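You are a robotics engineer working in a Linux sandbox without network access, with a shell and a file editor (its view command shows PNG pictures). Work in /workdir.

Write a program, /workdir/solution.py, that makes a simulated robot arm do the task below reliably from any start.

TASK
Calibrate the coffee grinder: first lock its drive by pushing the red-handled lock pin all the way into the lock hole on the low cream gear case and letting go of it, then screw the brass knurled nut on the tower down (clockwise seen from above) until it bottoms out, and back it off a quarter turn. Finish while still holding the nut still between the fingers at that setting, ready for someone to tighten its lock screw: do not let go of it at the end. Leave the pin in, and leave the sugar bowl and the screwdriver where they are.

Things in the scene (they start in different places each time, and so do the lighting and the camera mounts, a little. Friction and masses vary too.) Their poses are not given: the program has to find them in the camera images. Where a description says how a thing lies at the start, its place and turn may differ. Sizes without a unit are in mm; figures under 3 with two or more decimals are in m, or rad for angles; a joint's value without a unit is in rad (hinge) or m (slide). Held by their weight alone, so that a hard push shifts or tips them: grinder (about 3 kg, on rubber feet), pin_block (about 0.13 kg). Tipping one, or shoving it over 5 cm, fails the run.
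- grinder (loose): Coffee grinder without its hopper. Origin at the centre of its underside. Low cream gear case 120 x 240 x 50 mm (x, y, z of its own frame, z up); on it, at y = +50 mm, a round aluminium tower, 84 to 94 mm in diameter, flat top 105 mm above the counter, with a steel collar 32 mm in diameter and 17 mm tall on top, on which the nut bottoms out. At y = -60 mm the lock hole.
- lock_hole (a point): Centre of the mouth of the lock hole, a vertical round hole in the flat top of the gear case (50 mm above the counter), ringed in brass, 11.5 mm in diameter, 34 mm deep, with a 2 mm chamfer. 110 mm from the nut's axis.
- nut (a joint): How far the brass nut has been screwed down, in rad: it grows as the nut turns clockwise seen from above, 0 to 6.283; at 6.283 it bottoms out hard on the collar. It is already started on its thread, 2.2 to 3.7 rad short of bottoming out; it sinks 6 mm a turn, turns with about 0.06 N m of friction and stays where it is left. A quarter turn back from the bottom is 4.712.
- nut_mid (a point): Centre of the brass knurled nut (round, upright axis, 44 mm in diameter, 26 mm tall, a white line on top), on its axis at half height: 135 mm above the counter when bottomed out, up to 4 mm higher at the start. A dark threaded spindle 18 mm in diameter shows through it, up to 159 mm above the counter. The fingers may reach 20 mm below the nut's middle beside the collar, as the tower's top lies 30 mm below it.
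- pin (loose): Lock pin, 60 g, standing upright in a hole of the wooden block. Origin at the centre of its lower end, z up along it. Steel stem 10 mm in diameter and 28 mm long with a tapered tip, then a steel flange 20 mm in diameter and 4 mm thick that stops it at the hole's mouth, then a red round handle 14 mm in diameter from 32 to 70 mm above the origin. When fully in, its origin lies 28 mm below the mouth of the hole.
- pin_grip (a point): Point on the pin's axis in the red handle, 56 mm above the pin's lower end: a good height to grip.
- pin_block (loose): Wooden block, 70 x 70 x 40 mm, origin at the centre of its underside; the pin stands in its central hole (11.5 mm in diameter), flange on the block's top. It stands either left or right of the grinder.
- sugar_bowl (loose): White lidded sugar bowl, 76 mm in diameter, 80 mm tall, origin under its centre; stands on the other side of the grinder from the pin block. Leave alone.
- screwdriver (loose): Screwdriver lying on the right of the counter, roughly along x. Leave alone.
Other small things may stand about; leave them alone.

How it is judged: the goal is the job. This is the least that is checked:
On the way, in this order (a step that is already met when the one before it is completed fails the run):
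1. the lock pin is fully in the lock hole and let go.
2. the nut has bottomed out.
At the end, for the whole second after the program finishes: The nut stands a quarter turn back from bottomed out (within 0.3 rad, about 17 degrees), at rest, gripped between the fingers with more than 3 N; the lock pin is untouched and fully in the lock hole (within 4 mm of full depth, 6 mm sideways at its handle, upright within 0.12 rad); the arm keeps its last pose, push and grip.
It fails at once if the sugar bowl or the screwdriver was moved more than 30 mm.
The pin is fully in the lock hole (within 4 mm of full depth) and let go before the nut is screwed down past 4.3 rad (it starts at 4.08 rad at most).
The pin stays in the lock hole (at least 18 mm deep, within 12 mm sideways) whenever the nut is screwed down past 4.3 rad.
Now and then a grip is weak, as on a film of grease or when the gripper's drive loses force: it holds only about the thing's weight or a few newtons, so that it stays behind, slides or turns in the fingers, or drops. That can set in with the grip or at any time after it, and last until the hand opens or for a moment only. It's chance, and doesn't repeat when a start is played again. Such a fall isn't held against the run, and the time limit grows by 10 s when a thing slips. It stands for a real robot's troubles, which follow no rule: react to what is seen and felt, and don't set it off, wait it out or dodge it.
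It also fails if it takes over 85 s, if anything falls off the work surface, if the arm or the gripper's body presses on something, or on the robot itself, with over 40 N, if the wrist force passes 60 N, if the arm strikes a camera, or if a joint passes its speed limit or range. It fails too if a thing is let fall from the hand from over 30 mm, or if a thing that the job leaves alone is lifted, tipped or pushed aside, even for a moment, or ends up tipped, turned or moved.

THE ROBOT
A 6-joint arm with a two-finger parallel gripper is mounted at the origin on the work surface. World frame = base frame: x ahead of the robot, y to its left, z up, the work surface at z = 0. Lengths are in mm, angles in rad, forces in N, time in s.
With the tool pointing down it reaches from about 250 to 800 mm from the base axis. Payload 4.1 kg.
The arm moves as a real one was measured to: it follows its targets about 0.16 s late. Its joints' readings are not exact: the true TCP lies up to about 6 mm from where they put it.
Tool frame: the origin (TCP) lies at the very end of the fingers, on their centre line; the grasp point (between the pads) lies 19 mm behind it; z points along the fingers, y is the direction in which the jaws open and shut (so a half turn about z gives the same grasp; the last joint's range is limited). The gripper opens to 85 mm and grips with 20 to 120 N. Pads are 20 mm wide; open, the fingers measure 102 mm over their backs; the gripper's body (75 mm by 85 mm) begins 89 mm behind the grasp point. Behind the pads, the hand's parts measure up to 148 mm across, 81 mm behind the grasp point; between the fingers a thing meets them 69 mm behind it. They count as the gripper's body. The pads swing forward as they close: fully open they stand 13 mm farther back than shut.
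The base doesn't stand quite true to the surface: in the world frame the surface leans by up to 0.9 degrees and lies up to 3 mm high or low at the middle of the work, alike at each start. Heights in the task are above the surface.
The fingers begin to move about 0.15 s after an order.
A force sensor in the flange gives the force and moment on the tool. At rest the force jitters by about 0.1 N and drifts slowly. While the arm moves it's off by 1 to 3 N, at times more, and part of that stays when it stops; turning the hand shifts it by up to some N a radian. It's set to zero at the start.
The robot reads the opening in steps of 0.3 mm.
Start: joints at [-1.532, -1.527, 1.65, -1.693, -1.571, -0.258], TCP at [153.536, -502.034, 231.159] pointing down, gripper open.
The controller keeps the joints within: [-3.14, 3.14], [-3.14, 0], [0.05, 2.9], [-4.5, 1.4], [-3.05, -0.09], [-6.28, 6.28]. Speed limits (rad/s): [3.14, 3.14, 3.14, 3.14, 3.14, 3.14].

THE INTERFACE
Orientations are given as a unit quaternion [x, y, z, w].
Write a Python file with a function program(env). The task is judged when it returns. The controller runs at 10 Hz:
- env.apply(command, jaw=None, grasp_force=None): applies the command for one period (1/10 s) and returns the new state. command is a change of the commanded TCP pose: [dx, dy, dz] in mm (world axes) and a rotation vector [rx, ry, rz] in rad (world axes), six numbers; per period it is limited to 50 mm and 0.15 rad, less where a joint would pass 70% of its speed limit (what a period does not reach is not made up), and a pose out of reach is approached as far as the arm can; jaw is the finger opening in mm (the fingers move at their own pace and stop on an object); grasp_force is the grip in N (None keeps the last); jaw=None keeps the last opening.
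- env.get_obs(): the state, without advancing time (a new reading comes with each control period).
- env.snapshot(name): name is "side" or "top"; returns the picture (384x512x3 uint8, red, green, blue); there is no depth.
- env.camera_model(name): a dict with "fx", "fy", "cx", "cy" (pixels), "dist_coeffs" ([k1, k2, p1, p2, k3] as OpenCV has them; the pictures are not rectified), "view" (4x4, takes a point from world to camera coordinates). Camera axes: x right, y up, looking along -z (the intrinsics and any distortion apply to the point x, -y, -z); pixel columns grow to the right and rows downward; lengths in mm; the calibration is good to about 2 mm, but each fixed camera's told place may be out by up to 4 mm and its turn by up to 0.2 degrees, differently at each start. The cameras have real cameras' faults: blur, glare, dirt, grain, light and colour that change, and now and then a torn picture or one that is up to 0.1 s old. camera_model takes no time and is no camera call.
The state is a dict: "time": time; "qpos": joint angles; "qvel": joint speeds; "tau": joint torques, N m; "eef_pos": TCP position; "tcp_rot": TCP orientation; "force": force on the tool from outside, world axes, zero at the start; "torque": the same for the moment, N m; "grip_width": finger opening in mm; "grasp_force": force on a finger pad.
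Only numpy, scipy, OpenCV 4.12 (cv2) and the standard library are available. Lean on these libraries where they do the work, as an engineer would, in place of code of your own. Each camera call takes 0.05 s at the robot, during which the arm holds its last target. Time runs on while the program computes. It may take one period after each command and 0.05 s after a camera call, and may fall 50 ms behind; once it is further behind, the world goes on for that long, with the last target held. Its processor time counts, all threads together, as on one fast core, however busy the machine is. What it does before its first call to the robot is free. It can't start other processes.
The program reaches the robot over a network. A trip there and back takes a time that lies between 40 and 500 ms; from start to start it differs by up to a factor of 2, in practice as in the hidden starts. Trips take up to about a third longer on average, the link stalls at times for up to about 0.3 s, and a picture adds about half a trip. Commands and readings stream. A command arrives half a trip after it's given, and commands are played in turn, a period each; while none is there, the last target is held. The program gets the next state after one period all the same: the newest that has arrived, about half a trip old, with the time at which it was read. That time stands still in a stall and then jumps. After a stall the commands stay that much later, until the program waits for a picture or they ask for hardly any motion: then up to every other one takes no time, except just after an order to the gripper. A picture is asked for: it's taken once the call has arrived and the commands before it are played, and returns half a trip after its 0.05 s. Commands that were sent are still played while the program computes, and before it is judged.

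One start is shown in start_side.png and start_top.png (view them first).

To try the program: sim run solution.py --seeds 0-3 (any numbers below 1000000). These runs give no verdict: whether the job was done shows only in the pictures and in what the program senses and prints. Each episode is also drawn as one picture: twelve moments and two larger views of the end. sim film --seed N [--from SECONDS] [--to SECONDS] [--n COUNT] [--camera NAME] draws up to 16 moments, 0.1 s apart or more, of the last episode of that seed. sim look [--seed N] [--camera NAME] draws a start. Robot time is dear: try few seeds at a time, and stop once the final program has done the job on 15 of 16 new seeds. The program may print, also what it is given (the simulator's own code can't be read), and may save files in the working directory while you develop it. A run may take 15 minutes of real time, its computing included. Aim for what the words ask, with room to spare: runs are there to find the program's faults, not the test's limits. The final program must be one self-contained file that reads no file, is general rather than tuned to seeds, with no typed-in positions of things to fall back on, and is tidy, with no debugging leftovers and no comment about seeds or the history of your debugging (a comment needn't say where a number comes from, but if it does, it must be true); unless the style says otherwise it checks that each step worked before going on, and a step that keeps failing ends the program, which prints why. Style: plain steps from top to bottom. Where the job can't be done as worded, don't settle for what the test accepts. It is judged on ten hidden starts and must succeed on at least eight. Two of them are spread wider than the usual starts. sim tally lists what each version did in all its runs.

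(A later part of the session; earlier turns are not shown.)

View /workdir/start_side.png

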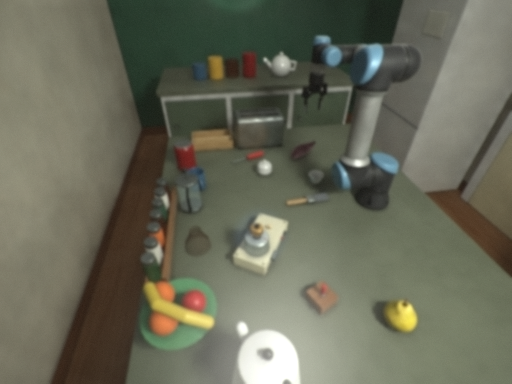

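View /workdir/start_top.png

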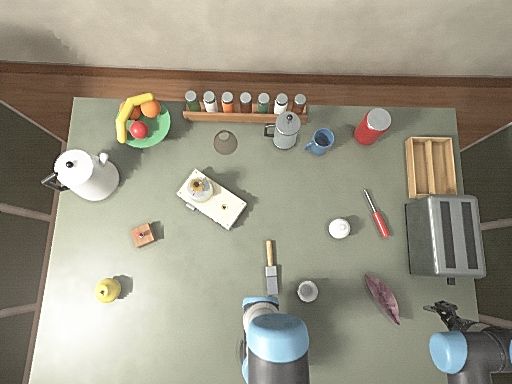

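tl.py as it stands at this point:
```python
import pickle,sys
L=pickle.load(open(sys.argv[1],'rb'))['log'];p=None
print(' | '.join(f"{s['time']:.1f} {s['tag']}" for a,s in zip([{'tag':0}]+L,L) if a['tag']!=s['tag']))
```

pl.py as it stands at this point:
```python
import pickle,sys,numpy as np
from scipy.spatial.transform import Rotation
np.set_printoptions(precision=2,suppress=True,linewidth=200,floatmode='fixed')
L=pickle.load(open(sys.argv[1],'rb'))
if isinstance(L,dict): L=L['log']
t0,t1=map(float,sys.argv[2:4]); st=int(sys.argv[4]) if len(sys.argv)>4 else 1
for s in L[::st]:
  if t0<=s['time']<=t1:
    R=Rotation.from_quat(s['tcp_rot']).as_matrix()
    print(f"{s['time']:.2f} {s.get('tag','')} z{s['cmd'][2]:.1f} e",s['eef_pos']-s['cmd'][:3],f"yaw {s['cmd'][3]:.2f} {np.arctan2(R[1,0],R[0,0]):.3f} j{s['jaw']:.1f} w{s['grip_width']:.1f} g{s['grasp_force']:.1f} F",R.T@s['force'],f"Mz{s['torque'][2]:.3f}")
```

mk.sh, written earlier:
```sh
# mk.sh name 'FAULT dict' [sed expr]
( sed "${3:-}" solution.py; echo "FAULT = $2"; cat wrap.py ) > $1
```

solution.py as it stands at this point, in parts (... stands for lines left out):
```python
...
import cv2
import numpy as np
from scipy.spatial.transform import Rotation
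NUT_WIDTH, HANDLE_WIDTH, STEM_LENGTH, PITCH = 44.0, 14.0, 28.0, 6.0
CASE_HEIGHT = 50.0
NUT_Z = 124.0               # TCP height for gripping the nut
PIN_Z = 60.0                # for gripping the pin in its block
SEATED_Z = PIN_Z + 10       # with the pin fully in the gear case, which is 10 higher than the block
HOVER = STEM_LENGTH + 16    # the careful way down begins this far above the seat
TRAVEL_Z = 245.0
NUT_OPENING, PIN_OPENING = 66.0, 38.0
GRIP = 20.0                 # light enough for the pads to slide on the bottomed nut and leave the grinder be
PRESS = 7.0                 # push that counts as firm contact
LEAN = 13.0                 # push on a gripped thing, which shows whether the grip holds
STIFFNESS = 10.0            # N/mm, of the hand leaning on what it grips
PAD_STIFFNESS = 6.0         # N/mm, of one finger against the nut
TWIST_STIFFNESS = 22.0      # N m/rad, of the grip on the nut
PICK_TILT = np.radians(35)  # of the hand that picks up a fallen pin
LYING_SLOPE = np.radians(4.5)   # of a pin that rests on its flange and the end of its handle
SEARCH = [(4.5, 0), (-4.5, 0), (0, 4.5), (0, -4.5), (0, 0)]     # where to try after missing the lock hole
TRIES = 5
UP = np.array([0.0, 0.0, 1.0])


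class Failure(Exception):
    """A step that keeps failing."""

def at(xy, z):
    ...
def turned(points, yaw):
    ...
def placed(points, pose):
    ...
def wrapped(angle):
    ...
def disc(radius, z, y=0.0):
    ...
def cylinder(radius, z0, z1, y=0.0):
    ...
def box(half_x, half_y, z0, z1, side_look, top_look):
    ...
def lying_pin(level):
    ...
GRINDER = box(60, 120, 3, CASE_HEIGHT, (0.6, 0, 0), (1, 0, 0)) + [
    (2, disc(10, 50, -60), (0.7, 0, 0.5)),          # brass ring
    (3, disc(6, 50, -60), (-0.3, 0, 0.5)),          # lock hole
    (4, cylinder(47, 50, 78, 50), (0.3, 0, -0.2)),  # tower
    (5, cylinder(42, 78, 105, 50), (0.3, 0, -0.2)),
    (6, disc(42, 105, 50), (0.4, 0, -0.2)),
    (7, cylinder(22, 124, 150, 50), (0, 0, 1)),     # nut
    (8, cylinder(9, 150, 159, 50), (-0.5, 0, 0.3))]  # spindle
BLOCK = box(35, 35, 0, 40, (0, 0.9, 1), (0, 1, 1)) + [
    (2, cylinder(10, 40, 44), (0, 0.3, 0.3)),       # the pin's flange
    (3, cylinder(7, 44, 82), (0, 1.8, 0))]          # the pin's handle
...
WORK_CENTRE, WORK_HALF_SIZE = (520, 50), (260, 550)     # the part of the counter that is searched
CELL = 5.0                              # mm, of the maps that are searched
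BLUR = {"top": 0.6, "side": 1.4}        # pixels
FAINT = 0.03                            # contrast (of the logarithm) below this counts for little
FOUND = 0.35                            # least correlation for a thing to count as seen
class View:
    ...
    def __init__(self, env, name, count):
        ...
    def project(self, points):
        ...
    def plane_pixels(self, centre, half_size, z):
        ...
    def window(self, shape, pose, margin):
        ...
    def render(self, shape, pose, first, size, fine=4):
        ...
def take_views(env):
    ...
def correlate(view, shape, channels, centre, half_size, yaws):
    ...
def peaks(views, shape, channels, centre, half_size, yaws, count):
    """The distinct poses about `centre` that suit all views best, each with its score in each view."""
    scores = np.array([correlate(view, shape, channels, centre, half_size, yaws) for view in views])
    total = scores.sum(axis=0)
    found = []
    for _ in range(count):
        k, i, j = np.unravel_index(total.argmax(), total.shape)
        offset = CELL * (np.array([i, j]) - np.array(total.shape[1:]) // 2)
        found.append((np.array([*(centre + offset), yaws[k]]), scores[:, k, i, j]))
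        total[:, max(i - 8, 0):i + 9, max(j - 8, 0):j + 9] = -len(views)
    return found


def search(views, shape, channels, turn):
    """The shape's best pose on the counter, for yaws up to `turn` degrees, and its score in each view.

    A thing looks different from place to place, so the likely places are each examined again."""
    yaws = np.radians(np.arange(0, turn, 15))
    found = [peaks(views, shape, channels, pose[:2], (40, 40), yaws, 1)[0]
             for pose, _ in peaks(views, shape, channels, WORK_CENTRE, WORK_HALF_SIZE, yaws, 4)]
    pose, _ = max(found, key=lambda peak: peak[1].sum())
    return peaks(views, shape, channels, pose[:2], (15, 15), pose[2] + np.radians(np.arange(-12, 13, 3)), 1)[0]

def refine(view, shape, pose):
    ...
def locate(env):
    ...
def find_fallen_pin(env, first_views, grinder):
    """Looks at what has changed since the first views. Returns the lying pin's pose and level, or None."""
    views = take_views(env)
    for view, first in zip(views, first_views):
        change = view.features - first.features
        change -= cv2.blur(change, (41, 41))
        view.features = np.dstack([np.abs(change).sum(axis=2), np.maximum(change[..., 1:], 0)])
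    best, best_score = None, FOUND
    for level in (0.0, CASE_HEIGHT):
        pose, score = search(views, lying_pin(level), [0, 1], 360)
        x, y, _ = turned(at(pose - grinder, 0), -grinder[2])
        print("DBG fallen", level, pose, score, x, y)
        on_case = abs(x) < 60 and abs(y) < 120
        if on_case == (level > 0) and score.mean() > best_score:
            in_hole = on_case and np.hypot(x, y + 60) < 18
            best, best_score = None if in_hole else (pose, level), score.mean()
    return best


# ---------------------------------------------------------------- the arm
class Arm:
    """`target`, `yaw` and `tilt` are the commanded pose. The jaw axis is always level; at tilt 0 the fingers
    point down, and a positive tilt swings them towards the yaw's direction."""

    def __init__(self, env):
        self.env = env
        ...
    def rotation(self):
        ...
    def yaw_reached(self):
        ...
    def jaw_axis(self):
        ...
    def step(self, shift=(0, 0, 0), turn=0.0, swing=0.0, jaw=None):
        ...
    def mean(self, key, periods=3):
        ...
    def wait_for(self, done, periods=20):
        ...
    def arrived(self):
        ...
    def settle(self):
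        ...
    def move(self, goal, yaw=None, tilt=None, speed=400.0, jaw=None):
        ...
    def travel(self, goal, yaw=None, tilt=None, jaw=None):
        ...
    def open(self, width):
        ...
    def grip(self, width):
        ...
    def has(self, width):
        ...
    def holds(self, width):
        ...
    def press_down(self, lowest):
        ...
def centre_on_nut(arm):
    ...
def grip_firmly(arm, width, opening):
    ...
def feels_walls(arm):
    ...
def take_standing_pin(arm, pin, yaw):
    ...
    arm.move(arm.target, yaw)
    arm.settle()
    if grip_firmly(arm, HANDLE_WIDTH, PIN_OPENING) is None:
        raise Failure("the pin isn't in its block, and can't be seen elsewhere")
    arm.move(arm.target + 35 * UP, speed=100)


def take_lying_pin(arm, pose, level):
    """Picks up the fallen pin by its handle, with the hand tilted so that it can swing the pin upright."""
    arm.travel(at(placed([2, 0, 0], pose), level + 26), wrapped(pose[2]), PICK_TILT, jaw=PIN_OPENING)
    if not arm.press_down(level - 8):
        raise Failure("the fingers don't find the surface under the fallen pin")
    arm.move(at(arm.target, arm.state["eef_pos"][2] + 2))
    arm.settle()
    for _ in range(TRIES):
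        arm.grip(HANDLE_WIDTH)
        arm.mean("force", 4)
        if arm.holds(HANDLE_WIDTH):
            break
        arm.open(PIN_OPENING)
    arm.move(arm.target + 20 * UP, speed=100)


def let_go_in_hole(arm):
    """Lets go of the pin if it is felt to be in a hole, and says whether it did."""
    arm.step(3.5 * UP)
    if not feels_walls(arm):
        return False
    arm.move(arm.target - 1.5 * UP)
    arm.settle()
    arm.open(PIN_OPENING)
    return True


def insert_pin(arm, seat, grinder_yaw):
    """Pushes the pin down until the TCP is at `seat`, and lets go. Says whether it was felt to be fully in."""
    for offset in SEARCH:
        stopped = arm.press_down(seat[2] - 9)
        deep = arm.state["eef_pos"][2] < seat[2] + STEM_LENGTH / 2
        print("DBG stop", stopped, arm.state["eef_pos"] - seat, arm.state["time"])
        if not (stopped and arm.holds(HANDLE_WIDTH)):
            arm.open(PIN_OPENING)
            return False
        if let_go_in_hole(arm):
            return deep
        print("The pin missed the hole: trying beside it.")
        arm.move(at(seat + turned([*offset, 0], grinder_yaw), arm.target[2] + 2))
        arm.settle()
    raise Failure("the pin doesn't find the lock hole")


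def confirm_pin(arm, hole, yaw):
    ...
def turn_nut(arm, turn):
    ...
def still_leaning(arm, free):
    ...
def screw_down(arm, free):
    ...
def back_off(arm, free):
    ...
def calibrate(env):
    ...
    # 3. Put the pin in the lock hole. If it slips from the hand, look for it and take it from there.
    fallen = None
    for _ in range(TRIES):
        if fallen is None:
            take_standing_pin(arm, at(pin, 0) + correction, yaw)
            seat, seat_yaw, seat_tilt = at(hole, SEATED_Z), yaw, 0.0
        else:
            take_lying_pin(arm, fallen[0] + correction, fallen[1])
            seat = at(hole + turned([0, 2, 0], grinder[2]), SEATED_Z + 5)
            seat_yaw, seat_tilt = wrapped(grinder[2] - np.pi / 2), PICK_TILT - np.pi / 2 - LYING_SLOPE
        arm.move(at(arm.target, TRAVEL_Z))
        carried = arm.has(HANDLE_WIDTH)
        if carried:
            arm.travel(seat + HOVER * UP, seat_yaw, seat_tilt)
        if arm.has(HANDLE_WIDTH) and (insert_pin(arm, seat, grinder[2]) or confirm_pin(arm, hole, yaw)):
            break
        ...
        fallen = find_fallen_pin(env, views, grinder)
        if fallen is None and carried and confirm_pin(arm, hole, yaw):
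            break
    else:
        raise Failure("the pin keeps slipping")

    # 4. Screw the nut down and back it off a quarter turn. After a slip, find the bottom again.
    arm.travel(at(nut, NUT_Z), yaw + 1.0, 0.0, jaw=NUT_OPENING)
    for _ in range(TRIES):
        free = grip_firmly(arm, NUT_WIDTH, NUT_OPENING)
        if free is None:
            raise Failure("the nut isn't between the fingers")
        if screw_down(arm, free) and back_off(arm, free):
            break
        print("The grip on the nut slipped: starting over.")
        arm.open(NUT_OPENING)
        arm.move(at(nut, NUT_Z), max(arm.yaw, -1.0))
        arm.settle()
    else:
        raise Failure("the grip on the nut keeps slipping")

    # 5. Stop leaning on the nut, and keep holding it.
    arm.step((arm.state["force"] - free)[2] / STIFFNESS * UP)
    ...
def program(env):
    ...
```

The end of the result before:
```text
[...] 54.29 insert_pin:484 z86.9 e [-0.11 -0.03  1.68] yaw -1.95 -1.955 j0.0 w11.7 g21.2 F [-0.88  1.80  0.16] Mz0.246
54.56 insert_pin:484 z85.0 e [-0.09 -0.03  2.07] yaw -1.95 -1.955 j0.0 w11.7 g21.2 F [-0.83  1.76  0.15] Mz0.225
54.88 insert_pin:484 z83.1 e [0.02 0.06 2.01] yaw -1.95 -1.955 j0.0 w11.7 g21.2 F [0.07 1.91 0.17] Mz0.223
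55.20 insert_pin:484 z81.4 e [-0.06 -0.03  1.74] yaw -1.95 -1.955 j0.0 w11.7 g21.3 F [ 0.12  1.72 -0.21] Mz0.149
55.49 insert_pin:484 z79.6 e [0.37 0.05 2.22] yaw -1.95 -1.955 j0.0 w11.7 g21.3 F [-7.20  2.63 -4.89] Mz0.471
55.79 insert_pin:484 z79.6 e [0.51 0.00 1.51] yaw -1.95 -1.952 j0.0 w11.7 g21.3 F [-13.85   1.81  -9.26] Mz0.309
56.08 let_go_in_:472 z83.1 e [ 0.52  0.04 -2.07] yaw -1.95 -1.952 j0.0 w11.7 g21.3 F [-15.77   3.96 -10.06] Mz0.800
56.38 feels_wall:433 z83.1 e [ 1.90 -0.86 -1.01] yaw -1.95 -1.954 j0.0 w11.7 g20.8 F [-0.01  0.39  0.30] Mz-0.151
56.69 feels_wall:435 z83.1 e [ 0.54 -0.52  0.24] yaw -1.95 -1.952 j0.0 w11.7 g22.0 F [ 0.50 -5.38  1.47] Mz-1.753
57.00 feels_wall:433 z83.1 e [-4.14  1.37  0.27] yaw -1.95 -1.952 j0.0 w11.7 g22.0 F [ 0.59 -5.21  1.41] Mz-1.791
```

```bash
cd /workdir; python3 - <<'E'
s=open('solution.py').read()
def rep(a,b):
    global s
    assert s.count(a)==1,a
    s=s.replace(a,b)
a=s.index("def take_lying_pin");b=s.index("def let_go_in_hole")
s=s[:a]+'''def take_lying_pin(arm, pose, level, rest):
    """Picks up the fallen pin from above, lays it down at the pose `rest` on the gear case, where there is room,
    and takes it again with the hand tilted, so that the hand can swing it upright. Ends early if it slips."""
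    arm.travel(at(placed([3, 0, 0], pose), level + 18), wrapped(pose[2]), 0.0, jaw=PIN_OPENING)
    if not arm.press_down(level - 12):
        raise Failure("the fingers don't find the surface under the fallen pin")
    arm.move(at(arm.target, arm.state["eef_pos"][2] + 3.2))
    arm.settle()
    if grip_firmly(arm, HANDLE_WIDTH, PIN_OPENING) is None:
        return
    arm.travel(at(rest, CASE_HEIGHT + 18), wrapped(rest[2]))
    if not (arm.press_down(CASE_HEIGHT - 12) and arm.has(HANDLE_WIDTH)):
        return
    regrip = at(arm.target, arm.state["eef_pos"][2] + 6.2)      # the tilted pads' corners hang 5.7 lower
    arm.open(HANDLE_WIDTH + 12)
    arm.move(regrip, tilt=PICK_TILT)
    arm.settle()
    grip_firmly(arm, HANDLE_WIDTH, HANDLE_WIDTH + 12)


'''+s[b:]
rep('''            take_lying_pin(arm, fallen[0] + correction, fallen[1])
            seat = at(hole + turned([0, 2, 0], grinder[2]), SEATED_Z + 5)
''','''            rest = at(placed([-15, -88, 0], grinder) + correction, grinder[2])
            take_lying_pin(arm, fallen[0] + correction, fallen[1], rest)
            seat = at(hole + turned([0, 1.5, 0], grinder[2]), SEATED_Z + 7)
''')
rep('''    arm.travel(at(nut, NUT_Z), yaw + 1.0, 0.0, jaw=NUT_OPENING)''','''    arm.travel(at(nut, NUT_Z), max(arm.yaw, LEAST_NUT_YAW), 0.0, jaw=NUT_OPENING)''')
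rep("max(arm.yaw, -1.0))","max(arm.yaw, LEAST_NUT_YAW))")
rep('''SEARCH = [(4.5, 0), (-4.5, 0), (0, 4.5), (0, -4.5), (0, 0)]     # where to try after missing the lock hole
''','''LEAST_NUT_YAW = -1.0        # from here the last joint can screw the nut all the way down
SEARCH = [(0, 0), (4.5, 0), (-4.5, 0), (2.3, 3.9), (-2.3, -3.9), (-2.3, 3.9), (2.3, -3.9)]  # tries for the hole
''')
rep('''    for offset in SEARCH:
        stopped''','''    for offset in SEARCH:
        if any(offset):
            print("The pin missed the hole: trying beside it.")
            arm.move(at(seat + turned([*offset, 0], grinder_yaw), arm.target[2] + 2))
            arm.settle()
        stopped''')
rep('''            return deep
        print("The pin missed the hole: trying beside it.")
        arm.move(at(seat + turned([*offset, 0], grinder_yaw), arm.target[2] + 2))
        arm.settle()
''','''            return deep
''')
a=s.index("    best, best_score = None, FOUND");b=s.index("# ---------------------------------------------------------------- the arm")
s=s[:a]+'''    found = []
    for level in (0.0, CASE_HEIGHT):
        pose, score = search(views, lying_pin(level), [0, 1], 360)
        x, y, _ = turned(at(pose - grinder, 0), -grinder[2])
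        gap = max(abs(x) - 60, abs(y) - 120)        # to the gear case, negative above it
        print("DBG fallen", level, pose, score, x, y)
        if (gap < 0) == (level > 0) and score.mean() > FOUND:
            found.append((score.mean(), pose, level, gap, x, y))
    if not found:
        return None
    _, pose, level, gap, x, y = max(found, key=lambda candidate: candidate[0])
    if np.hypot(x, y + 60) < 18:                    # it stands in the lock hole
        return None
    if 0 <= gap < 28 or np.hypot(x, y - 50) < 90:
        raise Failure("the fallen pin lies too close to the grinder for the fingers")
    return pose, level


'''+s[b:]
rep("PICK_TILT = np.radians(35)  # of the hand that picks up a fallen pin","PICK_TILT = np.radians(35)  # of the hand that takes a lying pin to stand it up")
open('solution.py','w').write(s)
E
sh mk.sh d1.py "{'drop':8}"; sh mk.sh d2.py "{'drop':1,'z':80}";  sh mk.sh d3.py "{'drop':31}"
(sim run d1.py --seeds 13 > o1 &  sim run d2.py --seeds 16 > o2 & sim run d3.py --seeds 17 > o3; wait); cat o1 o2 o3 | grep -v printed
```

```text
seed 13: ran (34.85 s, 2.02 s of it while the program computed)
  peaks (forces smoothed over 0.04 s; joint_speed as a share of its limit): {'wrist_N': 11.25, 'joint_speed': 0.41}
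    DBG [583.54  33.45 343.6  579.    29.83 344.07] [0.58 0.78] [ 615.37 -253.84  611.06 -250.69] [0.84 0.91]
    DBG probe 47.2 -2.9 -2.1
    DBG probe 50.9 -1.5 -3.7
    DBG nut [3.02 2.99 0.  ]
    The grip is weak: gripping again.
    INJECT drop 26.8917
    The pin slipped from the hand: looking for it.
    DBG fallen 0.0 [525.    -5.     2.41] [0.08 0.8 ] -43.694836017160924 -50.9857320312529
    DBG fallen 50.0 [540.    50.     5.81] [0.73 0.66] -44.767310653310375 6.012950393473519
    Stopped: the fallen pin lies too close to the grinder for the fingers.
    runs/r185172_26111.pkl
seed 13 drawn, picture: /workdir/pics/film_33_13.png
1 run
seed 16: ran (72.81 s, 2.02 s of it while the program computed)
  peaks (forces smoothed over 0.04 s; joint_speed as a share of its limit): {'wrist_N': 24.3, 'joint_speed': 0.56}
    DBG [437.5  175.31 349.19 440.45 170.8  349.73] [0.55 0.77] [568.62 390.77 573.5  392.1 ] [0.85 0.92]
    DBG probe 43.9 -1.8 -0.3
    DBG probe 59.1 -3.1 -8.1
    DBG nut [1.79 7.86 0.  ]
    INJECT drop 21.6833
    The pin slipped from the hand: looking for it.
    DBG fallen 0.0 [575.   390.     4.71] [0.26 0.21] 93.25683806513518 238.47717590137268
    DBG fallen 50.0 [ 245.   -425.      0.99] [0.34 0.16] -79.24091243708759 -623.7116236499047
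    DBG stop False [ 0.09 -0.03 -8.8 ] 50.6083
    DBG walls 13.598850257588072
    DBG bottom 3.0600000000000023 0.9692910805452388 9.276281816632657 67.025
    DBG back 17.527876613033804
    Done: the pin is in, and the nut is held a quarter turn back from the bottom.
    runs/r186829_26109.pkl
seed 16 drawn, picture: /workdir/pics/film_31_16.png
1 run
seed 17: ran (52.98 s, 0.9 s of it while the program computed)
  peaks (forces smoothed over 0.04 s; joint_speed as a share of its limit): {'wrist_N': 20.04, 'joint_speed': 0.56}
    DBG [543.59  71.8  350.48 547.02  61.76 350.79] [0.63 0.74] [342.11 326.19 346.   320.19] [0.84 0.85]
    DBG probe 50.1 -3.9 -3.7
    DBG probe 50.1 -3.4 -3.6
    DBG nut [4.26 2.97 0.  ]
    INJECT drop 25.5083
    DBG stop False [ 0.01  0.01 40.3 ] 26.425
    DBG walls 12.893295332132288
    DBG bottom 3.6000000000000028 0.9939170606476293 10.52238928018312 47.125
    DBG back 13.641050023910182
    Done: the pin is in, and the nut is held a quarter turn back from the bottom.
    runs/r185791_26110.pkl
seed 17 drawn, picture: /workdir/pics/film_32_17.png
1 run
```

```bash
cd /workdir; python3 tl.py runs/r186829_26109.pkl; python3 pl.py runs/r186829_26109.pkl 46 57 3| cut -c1-140
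sed -i 's/^NUT_OPENING, PIN_OPENING = 66.0/NUT_OPENING, PIN_OPENING = 72.0/' solution.py
sh mk.sh d1.py "{'drop':6}"; sim run d1.py --seeds 18-19 | grep -v printed
```

```text
2.4 calibrate:579 | 6.3 centre_on_:397 | 8.8 centre_on_:407 | 8.8 centre_on_:408 | 9.5 calibrate:581 | 11.0 calibrate:582 | 11.6 centre_on_:397 | 12.6 centre_on_:407 | 12.8 centre_on_:408 | 13.1 take_stand:451 | 17.1 take_stand:452 | 17.7 take_stand:453 | 18.2 take_stand:454 | 19.7 take_stand:455 | 20.1 grip_firml:417 | 20.4 grip_firml:418 | 20.5 grip_firml:419 | 20.6 grip_firml:420 | 21.1 grip_firml:421 | 21.2 grip_firml:422 | 21.4 take_stand:458 | 22.1 calibrate:600 | 22.8 calibrate:607 | 28.0 take_stand:451 | 32.3 take_stand:452 | 32.9 take_stand:453 | 33.4 take_stand:454 | 34.9 take_stand:455 | 35.3 grip_firml:417 | 35.6 grip_firml:418 | 35.7 grip_firml:419 | 35.8 grip_firml:420 | 36.3 grip_firml:421 | 36.4 grip_firml:422 | 36.7 take_stand:458 | 37.4 calibrate:600 | 38.1 calibrate:603 | 40.6 insert_pin:499 | 50.7 insert_pin:503 | 51.2 confirm_pi:514 | 51.6 confirm_pi:515 | 51.9 confirm_pi:516 | 52.5 grip_firml:417 | 52.8 grip_firml:418 | 52.9 grip_firml:419 | 53.0 grip_firml:420 | 53.6 grip_firml:421 | 53.7 grip_firml:422 | 54.0 let_go_in_:483 | 54.1 feels_wall:439 | 54.2 feels_wall:440 | 54.5 feels_wall:441 | 54.6 feels_wall:442 | 54.8 feels_wall:439 | 54.9 feels_wall:440 | 55.3 feels_wall:441 | 55.4 feels_wall:442 | 55.6 feels_wall:443 | 55.7 let_go_in_:486 | 56.1 let_go_in_:487 | 56.2 let_go_in_:488 | 56.7 calibrate:615 | 59.4 grip_firml:417 | 59.7 grip_firml:418 | 59.8 grip_firml:419 | 59.9 grip_firml:420 | 60.5 grip_firml:421 | 60.6 grip_firml:422 | 60.9 screw_down:537 | 61.2 turn_nut:527 | 66.3 screw_down:544 | 66.8 screw_down:545 | 67.1 turn_nut:527 | 67.2 screw_down:551 | 67.3 screw_down:552 | 67.4 screw_down:553 | 67.8 turn_nut:527 | 70.2 back_off:564 | 70.7 calibrate:630 | 70.8 calibrate:632
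46.02 insert_pin:499 z82.3 e [-0.06 -0.01  1.95] yaw -0.19 -0.187 j0.0 w12.7 g14.4 F [ 2.64 -2.95  0.19] Mz0.012
46.32 insert_pin:499 z80.8 e [-0.04  0.00  1.98] yaw -0.19 -0.187 j0.0 w12.7 g14.4 F [ 2.36 -3.07  0.06] Mz0.000
46.62 insert_pin:499 z79.2 e [-0.05  0.00  1.95] yaw -0.19 -0.187 j0.0 w12.7 g14.4 F [ 2.84 -3.10 -0.37] Mz-0.009
46.92 insert_pin:499 z77.7 e [-0.04 -0.01  1.93] yaw -0.19 -0.187 j0.0 w12.7 g14.4 F [ 2.93 -3.47 -0.32] Mz0.011
47.22 insert_pin:499 z76.0 e [-0.04  0.00  2.02] yaw -0.19 -0.187 j0.0 w12.7 g14.4 F [ 3.29 -3.40 -0.41] Mz0.000
47.52 insert_pin:499 z74.4 e [-0.05  0.00  1.97] yaw -0.19 -0.187 j0.0 w12.7 g14.4 F [ 3.33 -2.94 -0.37] Mz0.008
47.82 insert_pin:499 z72.8 e [-0.05 -0.01  2.02] yaw -0.19 -0.187 j0.0 w12.7 g14.4 F [ 3.46 -3.12 -0.10] Mz0.018
48.12 insert_pin:499 z71.2 e [-0.05 -0.00  1.99] yaw -0.19 -0.187 j0.0 w12.7 g14.4 F [ 2.93 -3.05 -0.12] Mz0.020
48.42 insert_pin:499 z69.8 e [-0.03 -0.00  1.78] yaw -0.19 -0.187 j0.0 w12.7 g14.4 F [ 2.98 -3.51 -0.51] Mz0.002
48.73 insert_pin:499 z68.1 e [ 0.10 -0.01  2.07] yaw -0.19 -0.187 j0.0 w12.7 g14.9 F [ 3.19 -2.78 -2.55] Mz-0.002
49.02 insert_pin:499 z66.7 e [ 0.10 -0.03  1.89] yaw -0.19 -0.187 j0.0 w12.7 g15.5 F [ 3.23 -2.89 -2.61] Mz0.007
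49.32 insert_pin:499 z65.1 e [ 0.11 -0.02  2.08] yaw -0.19 -0.187 j0.0 w12.7 g16.0 F [ 2.73 -2.77 -2.43] Mz-0.000
49.61 insert_pin:499 z63.7 e [ 0.11 -0.02  2.02] yaw -0.19 -0.187 j0.0 w12.7 g16.3 F [ 2.84 -2.68 -2.15] Mz0.011
49.92 insert_pin:499 z62.2 e [ 0.10 -0.02  1.99] yaw -0.19 -0.187 j0.0 w13.0 g14.8 F [ 2.37 -2.74 -2.11] Mz-0.016
50.23 insert_pin:499 z61.0 e [ 0.10 -0.03  1.69] yaw -0.19 -0.187 j0.0 w13.0 g14.8 F [ 2.53 -2.43 -1.64] Mz-0.007
50.52 insert_pin:499 z61.0 e [ 0.10 -0.04  0.36] yaw -0.19 -0.187 j0.0 w13.0 g14.8 F [ 2.69 -2.53 -2.01] Mz0.005
50.82 insert_pin:503 z61.0 e [ 0.10 -0.03  0.13] yaw -0.19 -0.187 j38.0 w13.0 g14.8 F [ 2.62 -2.66 -1.54] Mz0.004
51.12 insert_pin:503 z61.0 e [-0.00  0.00  0.03] yaw -0.19 -0.187 j38.0 w37.9 g0.0 F [ 2.61 -2.51  0.02] Mz-0.006
51.42 confirm_pi:514 z68.5 e [-0.03 -0.01 -6.84] yaw -0.19 -0.187 j38.0 w37.9 g0.0 F [ 3.50 -2.60  0.28] Mz0.002
51.73 confirm_pi:515 z70.0 e [ 0.04 -0.01 -1.55] yaw -0.19 -0.187 j38.0 w37.9 g0.0 F [ 3.39 -2.74  0.13] Mz0.022
52.02 confirm_pi:516 z70.0 e [ 0.01 -0.00 -0.02] yaw -0.19 -0.187 j38.0 w37.9 g0.0 F [ 3.43 -3.07  0.17] Mz0.014
52.33 confirm_pi:516 z70.0 e [-0.02 -0.01  0.01] yaw -0.19 -0.187 j38.0 w37.9 g0.0 F [ 3.37 -3.54  0.33] Mz0.004
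52.61 grip_firml:417 z70.0 e [-0.02  0.00  0.01] yaw -0.19 -0.187 j38.0 w37.9 g0.0 F [ 3.14 -3.20  0.49] Mz0.007
52.92 grip_firml:419 z70.0 e [ 0.00 -0.00  0.01] yaw -0.19 -0.187 j20.0 w37.9 g0.0 F [ 3.18 -3.30  0.22] Mz0.011
53.23 grip_firml:420 z70.0 e [-0.01 -0.00  0.02] yaw -0.19 -0.187 j0.0 w20.1 g0.0 F [ 3.34 -2.95  0.34] Mz0.005
53.52 grip_firml:420 z70.0 e [0.08 0.01 0.13] yaw -0.19 -0.187 j0.0 w12.2 g23.0 F [ 2.95 -3.07 -2.05] Mz-0.007
53.80 grip_firml:422 z68.7 e [ 0.13 -0.00  1.39] yaw -0.19 -0.187 j0.0 w12.2 g23.2 F [ 1.88 -3.03 -4.57] Mz0.014
54.11 feels_wall:439 z72.2 e [ 1.23  2.44 -2.42] yaw -0.19 -0.187 j0.0 w12.2 g24.5 F [ -1.00  -2.21 -19.71] Mz0.002
54.39 feels_wall:440 z72.2 e [ 0.23  1.26 -0.58] yaw -0.19 -0.187 j0.0 w12.2 g22.9 F [ 2.94 -3.28  0.28] Mz0.020
54.72 feels_wall:442 z72.2 e [ 0.03  0.63 -0.02] yaw -0.19 -0.187 j0.0 w12.2 g22.8 F [ 3.73 -8.23  1.74] Mz0.010
55.02 feels_wall:440 z72.2 e [-0.78 -3.76 -0.00] yaw -0.19 -0.187 j0.0 w12.2 g22.9 F [ 3.37 -3.86  0.35] Mz0.008
55.33 feels_wall:441 z72.2 e [-0.11 -1.06 -0.02] yaw -0.19 -0.188 j0.0 w12.2 g23.2 F [ 2.73  5.17 -1.31] Mz0.012
55.62 feels_wall:443 z72.2 e [ 0.36  1.44 -0.04] yaw -0.19 -0.188 j0.0 w12.2 g23.3 F [ 2.63  5.79 -1.39] Mz0.015
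55.92 let_go_in_:486 z70.9 e [0.12 0.52 1.18] yaw -0.19 -0.188 j0.0 w12.2 g22.9 F [ 2.99 -1.24  0.38] Mz0.010
56.23 let_go_in_:488 z70.7 e [-0.03  0.02  0.45] yaw -0.19 -0.187 j38.0 w12.2 g22.9 F [ 2.65 -3.26  0.47] Mz-0.014
56.51 let_go_in_:488 z70.7 e [-0.04  0.02  0.00] yaw -0.19 -0.187 j38.0 w18.2 g0.0 F [ 2.61 -3.18 -0.19] Mz-0.018
56.83 calibrate:615 z96.8 e [ -0.01  -0.01 -26.14] yaw -0.19 -0.187 j38.0 w37.9 g0.0 F [ 2.71 -3.47  0.02] Mz-0.008
seed 18: ran (83.92 s, 1.52 s of it while the program computed)
  peaks (forces smoothed over 0.04 s; joint_speed as a share of its limit): {'wrist_N': 36.22, 'joint_speed': 0.47}
    DBG [516.07 155.83 331.19 516.29 162.58 332.35] [0.43 0.67] [379.15 254.71 378.06 254.5 ] [0.71 0.91]
    DBG probe 47.4 -5.1 -2.6
    DBG probe 46.3 4.5 1.9
    DBG nut [ 1.33 -2.91  0.  ]
    INJECT drop 24.9583
    The pin slipped from the hand: looking for it.
    DBG fallen 0.0 [ 630.   -125.      6.13] [0.8  0.69] 235.99557145521126 -195.4254506370377
    DBG fallen 50.0 [635.   -50.     6.02] [0.02 0.91] 204.52191958080422 -127.16558513989044
    DBG stop True [ 0.66 -0.93  4.39] 64.3083
    DBG walls 11.69064788337887
    DBG bottom 2.5200000000000022 1.049882291602163 10.627749846812407 78.1417
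    DBG back 14.30801158203693
    Done: the pin is in, and the nut is held a quarter turn back from the bottom.
    runs/r189570_28943.pkl
seed 19: ran (34.58 s, 2.18 s of it while the program computed)
  peaks (forces smoothed over 0.04 s; joint_speed as a share of its limit): {'wrist_N': 13.14, 'joint_speed': 0.56}
    DBG [556.98 134.89 329.82 560.73 132.17 329.93] [0.57 0.82] [444.98 491.74 449.44 495.26] [0.57 0.92]
    DBG probe 46.1 1.9 1.4
    DBG probe 46.1 -2.5 -1.4
    DBG nut [-0.44  1.93  0.  ]
    INJECT drop 25.9083
    The pin slipped from the hand: looking for it.
    DBG fallen 0.0 [500.   180.     1.62] [0.79 0.9 ] -74.2413139236773 10.584387266498897
    DBG fallen 50.0 [515.   230.     1.57] [-0.05  0.86] -86.40961225123058 61.34788316474909
    Stopped: the fallen pin lies too close to the grinder for the fingers.
    runs/r188163_28944.pkl
seed 18 drawn, picture: /workdir/pics/film_35_18.png
seed 19 drawn, picture: /workdir/pics/film_35_19.png
2 run
```

View /workdir/pics/film_35_18.png

```bash
cd /workdir; python3 tl.py runs/r189570_28943.pkl; python3 pl.py runs/r186829_26109.pkl 36 46 4| cut -c1-140
```

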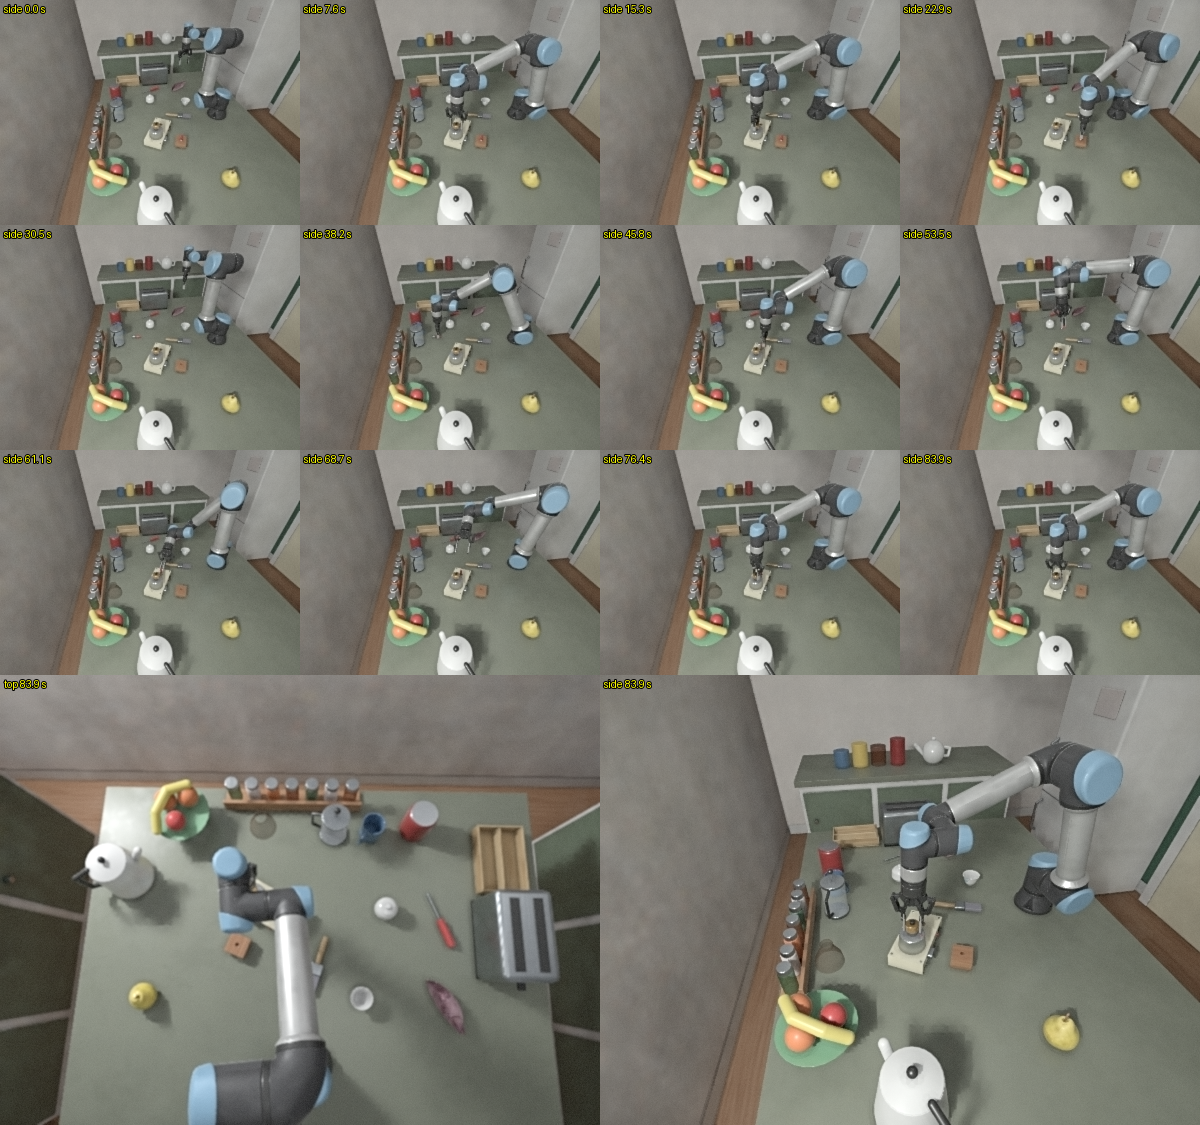

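```text
2.0 calibrate:579 | 6.3 centre_on_:397 | 9.1 centre_on_:407 | 9.2 centre_on_:408 | 9.6 calibrate:581 | 11.1 calibrate:582 | 11.5 centre_on_:397 | 14.5 centre_on_:407 | 14.6 centre_on_:408 | 15.1 take_stand:451 | 18.9 take_stand:452 | 19.4 take_stand:453 | 20.0 take_stand:454 | 21.4 take_stand:455 | 21.9 grip_firml:417 | 22.2 grip_firml:418 | 22.3 grip_firml:419 | 22.4 grip_firml:420 | 22.9 grip_firml:421 | 22.9 grip_firml:422 | 23.2 take_stand:458 | 23.9 calibrate:600 | 24.6 calibrate:603 | 26.7 calibrate:607 | 31.6 take_lying:464 | 35.4 take_lying:465 | 39.1 take_lying:467 | 39.5 take_lying:468 | 39.8 grip_firml:417 | 40.1 grip_firml:418 | 40.2 grip_firml:419 | 40.3 grip_firml:420 | 40.9 grip_firml:421 | 41.0 grip_firml:422 | 41.4 take_lying:471 | 44.9 take_lying:472 | 47.8 take_lying:475 | 48.1 take_lying:476 | 49.1 take_lying:477 | 49.5 grip_firml:417 | 49.8 grip_firml:418 | 49.9 grip_firml:419 | 50.0 grip_firml:420 | 50.5 grip_firml:421 | 50.6 grip_firml:422 | 50.9 calibrate:600 | 51.8 calibrate:603 | 56.1 insert_pin:499 | 64.3 let_go_in_:483 | 64.5 feels_wall:439 | 64.6 feels_wall:440 | 65.0 feels_wall:441 | 65.0 feels_wall:442 | 65.2 feels_wall:439 | 65.3 feels_wall:440 | 65.7 feels_wall:441 | 65.7 feels_wall:442 | 66.0 feels_wall:443 | 66.0 let_go_in_:486 | 66.4 let_go_in_:487 | 66.4 let_go_in_:488 | 67.2 calibrate:615 | 71.6 grip_firml:417 | 72.0 grip_firml:418 | 72.0 grip_firml:419 | 72.2 grip_firml:420 | 72.6 grip_firml:421 | 72.7 grip_firml:422 | 72.9 screw_down:537 | 73.2 turn_nut:527 | 77.4 screw_down:544 | 77.9 screw_down:545 | 78.2 turn_nut:527 | 78.3 screw_down:551 | 78.5 screw_down:552 | 78.5 screw_down:553 | 79.0 turn_nut:527 | 81.3 back_off:564 | 81.8 calibrate:630 | 81.9 calibrate:632
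36.33 grip_firml:421 z58.7 e [0.08 0.04 1.46] yaw -0.19 -0.187 j0.0 w12.2 g22.9 F [ 3.09 -3.08 -1.49] Mz0.005
36.73 take_stand:458 z60.9 e [ 0.39  0.17 -0.99] yaw -0.19 -0.187 j0.0 w12.2 g23.8 F [  0.79  -1.16 -11.50] Mz0.001
37.12 take_stand:458 z87.1 e [ -0.11  -0.04 -21.63] yaw -0.19 -0.187 j0.0 w12.2 g22.8 F [ 3.30 -3.37  0.57] Mz0.004
37.49 calibrate:600 z122.1 e [  0.06   0.04 -33.22] yaw -0.19 -0.187 j0.0 w12.2 g22.8 F [ 3.87 -2.70  1.21] Mz0.016
37.92 calibrate:600 z235.5 e [  0.45   0.21 -85.20] yaw -0.19 -0.187 j0.0 w12.2 g22.8 F [ 3.49 -1.47  1.16] Mz0.023
38.32 calibrate:603 z245.0 e [27.07 51.46 -9.60] yaw -0.19 -0.187 j0.0 w12.7 g14.1 F [ 2.80 -3.16 -0.76] Mz0.019
38.70 calibrate:603 z245.0 e [ 68.12 129.42   0.44] yaw -0.19 -0.187 j0.0 w12.7 g14.1 F [ 2.97 -4.10  0.73] Mz-0.004
39.12 calibrate:603 z245.0 e [39.30 72.30  1.14] yaw -0.19 -0.187 j0.0 w12.7 g14.1 F [ 2.26 -1.58 -0.68] Mz0.007
39.51 calibrate:603 z190.4 e [ 1.96  3.08 52.14] yaw -0.19 -0.188 j0.0 w12.7 g14.4 F [ 2.30 -2.62 -0.47] Mz0.001
39.90 calibrate:603 z119.4 e [ 0.59  0.01 67.49] yaw -0.19 -0.187 j0.0 w12.7 g14.4 F [ 3.07 -2.75  0.81] Mz0.006
40.33 calibrate:603 z114.0 e [-0.10 -0.00  5.24] yaw -0.19 -0.187 j0.0 w12.7 g14.4 F [ 3.68 -2.89  0.97] Mz0.006
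40.73 insert_pin:499 z114.0 e [-0.06  0.00  0.02] yaw -0.19 -0.187 j0.0 w12.7 g14.4 F [ 3.54 -3.14  0.29] Mz-0.001
41.12 insert_pin:499 z111.6 e [-0.03  0.01  1.95] yaw -0.19 -0.187 j0.0 w12.7 g14.4 F [ 3.55 -3.08  0.67] Mz0.014
41.52 insert_pin:499 z109.0 e [-0.04 -0.00  1.91] yaw -0.19 -0.187 j0.0 w12.7 g14.4 F [ 2.72 -2.67 -0.14] Mz0.004
41.92 insert_pin:499 z106.5 e [-0.04 -0.00  1.94] yaw -0.19 -0.187 j0.0 w12.7 g14.4 F [ 3.27 -2.56  0.12] Mz0.020
42.33 insert_pin:499 z104.0 e [-0.03  0.01  1.73] yaw -0.19 -0.187 j0.0 w12.7 g14.4 F [ 2.99 -2.73  0.29] Mz0.015
42.70 insert_pin:499 z101.4 e [-0.03  0.01  2.01] yaw -0.19 -0.187 j0.0 w12.7 g14.4 F [ 3.65 -2.56 -0.13] Mz0.032
43.12 insert_pin:499 z98.8 e [-0.03  0.01  1.85] yaw -0.19 -0.187 j0.0 w12.7 g14.4 F [ 3.13 -2.85  0.29] Mz0.014
43.52 insert_pin:499 z96.3 e [-0.04  0.00  1.90] yaw -0.19 -0.187 j0.0 w12.7 g14.4 F [ 3.06 -2.83  0.52] Mz-0.010
43.92 insert_pin:499 z93.8 e [-0.03  0.01  1.80] yaw -0.19 -0.187 j0.0 w12.7 g14.4 F [ 3.18 -2.90  0.56] Mz0.023
44.33 insert_pin:499 z91.2 e [-0.04  0.01  1.82] yaw -0.19 -0.187 j0.0 w12.7 g14.4 F [ 3.73 -2.51  0.35] Mz0.016
44.62 insert_pin:499 z88.5 e [-0.06  0.01  2.51] yaw -0.19 -0.187 j0.0 w12.7 g14.4 F [ 2.63 -2.91 -0.05] Mz0.013
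45.12 insert_pin:499 z86.9 e [-0.04 -0.01  2.04] yaw -0.19 -0.187 j0.0 w12.7 g14.4 F [ 2.78 -2.97  0.68] Mz0.006
45.52 insert_pin:499 z85.2 e [-0.06 -0.00  1.67] yaw -0.19 -0.187 j0.0 w12.7 g14.4 F [ 2.87 -2.41  0.06] Mz0.006
45.92 insert_pin:499 z83.0 e [-0.03  0.00  1.87] yaw -0.19 -0.187 j0.0 w12.7 g14.4 F [ 2.69 -2.73  0.51] Mz-0.006
```

```bash
cd /workdir; python3 - <<'E'
import pickle,glob,numpy as np
from scipy.spatial.transform import Rotation as R
for f in sorted(glob.glob('runs/*'))[1:]:
    L=pickle.load(open(f,'rb'))['log']
    if L[-1]['time']<45: continue
    q=np.array([s['qpos'][5] for s in L]);M=np.array([s['torque'][2] for s in L])
    b=[i for i,s in enumerate(L) if s['tag'].startswith('screw_down')][-1]
    k=b-15+np.argmax(q[b-15:b+5]); j=k
    while M[j]>M[k]-0.75*(M[k]-M[b+10]): j+=1
    qq=np.interp(M[b+10]+.07,[M[j],M[j-1]],[q[j],q[j-1]]) if M[j]<M[b+10]+.07 else q[j]
    print(f,'back-off from torque release %.3f'%(qq-q[-1]),'q6 max %.2f'%q.max(),'end grip %.1f'%L[-1]['grasp_force'])
E
python3 pl.py runs/r173456_13680.pkl 21 35 4| cut -c1-140
```

```text
runs/r173376_13685.pkl back-off from torque release 1.473 q6 max 2.51 end grip 20.5
runs/r173456_13680.pkl back-off from torque release 1.575 q6 max 2.57 end grip 20.7
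runs/r173465_13682.pkl back-off from torque release 1.534 q6 max 3.28 end grip 20.7
runs/r173682_13684.pkl back-off from torque release 1.575 q6 max 2.65 end grip 20.7
runs/r175562_16492.pkl back-off from torque release 1.565 q6 max 1.46 end grip 21.5
runs/r175627_16494.pkl back-off from torque release 1.545 q6 max 1.48 end grip 21.3
runs/r175670_16493.pkl back-off from torque release 1.562 q6 max 2.73 end grip 20.8
runs/r175803_16491.pkl back-off from torque release 1.560 q6 max 2.31 end grip 20.7
runs/r176915_16994.pkl back-off from torque release 1.570 q6 max 2.52 end grip 20.6
runs/r176921_17145.pkl back-off from torque release 1.558 q6 max 3.44 end grip 20.7
runs/r177244_17639.pkl back-off from torque release 1.551 q6 max 3.04 end grip 20.6
runs/r182726_22665.pkl back-off from torque release 1.573 q6 max 1.68 end grip 20.7
runs/r182761_22668.pkl back-off from torque release 1.577 q6 max 2.83 end grip 20.6
runs/r182916_22666.pkl back-off from torque release 1.575 q6 max 2.78 end grip 21.1
runs/r185791_26110.pkl back-off from torque release 1.580 q6 max 3.74 end grip 20.6
runs/r186829_26109.pkl back-off from torque release 1.576 q6 max 3.45 end grip 21.0
runs/r189570_28943.pkl back-off from torque release 1.576 q6 max 3.64 end grip 21.0
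21.11 grip_firml:350 z58.7 e [0.27 0.16 1.21] yaw -0.50 -0.498 j0.0 w12.2 g23.7 F [-2.16  0.67 -9.87] Mz-0.007
21.51 calibrate:473 z80.6 e [ -0.09  -0.04 -19.79] yaw -0.50 -0.498 j0.0 w12.2 g22.8 F [-0.54 -1.44  1.34] Mz-0.004
21.90 calibrate:474 z102.2 e [  0.03   0.03 -18.60] yaw -0.50 -0.498 j0.0 w12.2 g22.8 F [ 0.34 -0.40  0.05] Mz-0.024
22.29 calibrate:474 z204.4 e [ -0.10  -0.07 -92.11] yaw -0.50 -0.498 j0.0 w12.2 g22.8 F [-0.83 -0.69  1.98] Mz-0.010
22.70 calibrate:478 z230.0 e [  0.60   0.34 -18.88] yaw -0.50 -0.498 j0.0 w12.2 g22.8 F [-0.48 -1.68 -1.44] Mz-0.007
23.12 calibrate:478 z230.0 e [ 1.12 55.96 -0.32] yaw -0.50 -0.498 j0.0 w12.2 g22.8 F [-1.12 -1.28  0.50] Mz0.000
23.51 calibrate:478 z230.0 e [  3.77 127.34   0.26] yaw -0.50 -0.498 j0.0 w12.2 g22.8 F [-0.75 -1.25 -0.71] Mz-0.025
23.91 calibrate:478 z230.0 e [  4.20 129.29   0.33] yaw -0.50 -0.498 j0.0 w12.2 g22.8 F [-1.37 -0.45  0.40] Mz-0.015
24.31 calibrate:478 z230.0 e [  3.58 100.76   0.07] yaw -0.50 -0.498 j0.0 w12.2 g22.8 F [-0.34 -0.77  1.85] Mz-0.000
24.72 calibrate:478 z195.8 e [ 0.43  6.40 33.14] yaw -0.50 -0.499 j0.0 w12.2 g22.8 F [-0.07  0.47  1.16] Mz-0.017
25.06 calibrate:478 z121.7 e [ 0.50 -0.11 68.86] yaw -0.50 -0.498 j0.0 w12.2 g22.8 F [-1.44 -1.16  0.62] Mz-0.022
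25.50 calibrate:478 z116.0 e [-0.13  0.04  4.50] yaw -0.50 -0.498 j0.0 w12.2 g22.8 F [-1.41 -0.65  0.50] Mz-0.026
25.91 insert_pin:391 z116.0 e [-0.05  0.01 -0.02] yaw -0.50 -0.498 j0.0 w11.7 g25.9 F [-0.31 -1.11  0.57] Mz-0.009
26.31 insert_pin:392 z113.6 e [-0.03 -0.01  2.25] yaw -0.50 -0.498 j0.0 w11.7 g25.9 F [-0.27 -0.70  0.51] Mz0.005
26.71 insert_pin:392 z112.3 e [-0.07  0.01  1.19] yaw -0.50 -0.498 j0.0 w11.7 g25.9 F [-0.38 -0.30  0.90] Mz-0.006
27.10 insert_pin:392 z110.0 e [-0.04  0.01  1.76] yaw -0.50 -0.498 j0.0 w11.7 g25.9 F [-0.53 -0.83  0.65] Mz-0.007
27.51 insert_pin:392 z107.6 e [-0.04 -0.00  1.80] yaw -0.50 -0.498 j0.0 w11.7 g25.9 F [-0.88 -0.64  0.34] Mz-0.016
27.88 insert_pin:392 z105.3 e [-0.05 -0.00  2.00] yaw -0.50 -0.498 j0.0 w11.7 g25.9 F [-0.59 -0.67  0.21] Mz-0.001
28.31 insert_pin:392 z103.0 e [-0.04  0.02  1.93] yaw -0.50 -0.498 j0.0 w11.7 g25.9 F [-0.63 -1.04  0.42] Mz-0.007
28.72 insert_pin:392 z100.6 e [-0.05  0.00  1.95] yaw -0.50 -0.498 j0.0 w11.7 g25.9 F [ 0.72 -1.11  0.50] Mz-0.003
29.11 insert_pin:392 z98.3 e [ 0.03 -0.09  2.04] yaw -0.50 -0.498 j0.0 w11.7 g26.1 F [ 0.76 -0.77 -0.30] Mz0.004
29.51 insert_pin:392 z96.2 e [ 0.07 -0.18  1.86] yaw -0.50 -0.498 j0.0 w11.7 g26.0 F [ 0.52 -0.06 -0.21] Mz0.003
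29.91 insert_pin:392 z94.0 e [ 0.07 -0.21  1.89] yaw -0.50 -0.498 j0.0 w11.7 g26.0 F [0.49 0.22 0.46] Mz-0.020
30.29 insert_pin:392 z91.9 e [ 0.07 -0.21  1.87] yaw -0.50 -0.498 j0.0 w11.7 g26.0 F [ 0.72 -0.15  0.21] Mz-0.008
30.63 insert_pin:392 z89.6 e [ 0.09 -0.24  2.39] yaw -0.50 -0.498 j0.0 w11.7 g26.0 F [0.26 0.41 0.21] Mz0.002
31.11 insert_pin:392 z87.9 e [ 0.09 -0.24  2.14] yaw -0.50 -0.498 j0.0 w11.7 g26.0 F [1.28 0.30 0.16] Mz-0.008
31.51 insert_pin:392 z86.2 e [-0.03  0.02  1.90] yaw -0.50 -0.498 j0.0 w11.7 g26.0 F [ 0.94 -0.55  0.25] Mz-0.002
31.90 insert_pin:392 z84.2 e [ 0.02 -0.09  1.95] yaw -0.50 -0.498 j0.0 w11.7 g26.0 F [ 0.31 -1.08  0.51] Mz-0.015
32.31 insert_pin:392 z82.1 e [ 0.03 -0.12  2.01] yaw -0.50 -0.498 j0.0 w11.7 g26.0 F [ 0.27 -1.23  0.44] Mz-0.012
32.69 insert_pin:392 z80.1 e [ 0.02 -0.12  2.09] yaw -0.50 -0.498 j0.0 w11.7 g26.0 F [ 0.11 -0.45  0.45] Mz-0.017
33.11 insert_pin:392 z78.1 e [ 0.03 -0.11  1.99] yaw -0.50 -0.498 j0.0 w11.7 g26.0 F [-0.06 -0.60 -0.11] Mz-0.009
33.50 insert_pin:392 z76.1 e [ 0.04 -0.14  2.08] yaw -0.50 -0.498 j0.0 w11.7 g26.0 F [-0.20 -0.29  0.14] Mz-0.020
33.91 insert_pin:392 z74.1 e [ 0.04 -0.14  1.94] yaw -0.50 -0.498 j0.0 w11.7 g26.0 F [0.23 0.21 0.18] Mz0.001
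34.31 insert_pin:392 z72.6 e [ 0.50 -0.29  2.17] yaw -0.50 -0.498 j0.0 w11.7 g27.2 F [ -2.36  -0.38 -13.84] Mz-0.003
34.71 insert_pin:392 z72.6 e [ 0.79 -0.30  1.90] yaw -0.50 -0.498 j0.0 w11.7 g28.3 F [ -5.24  -0.30 -27.13] Mz-0.014
```

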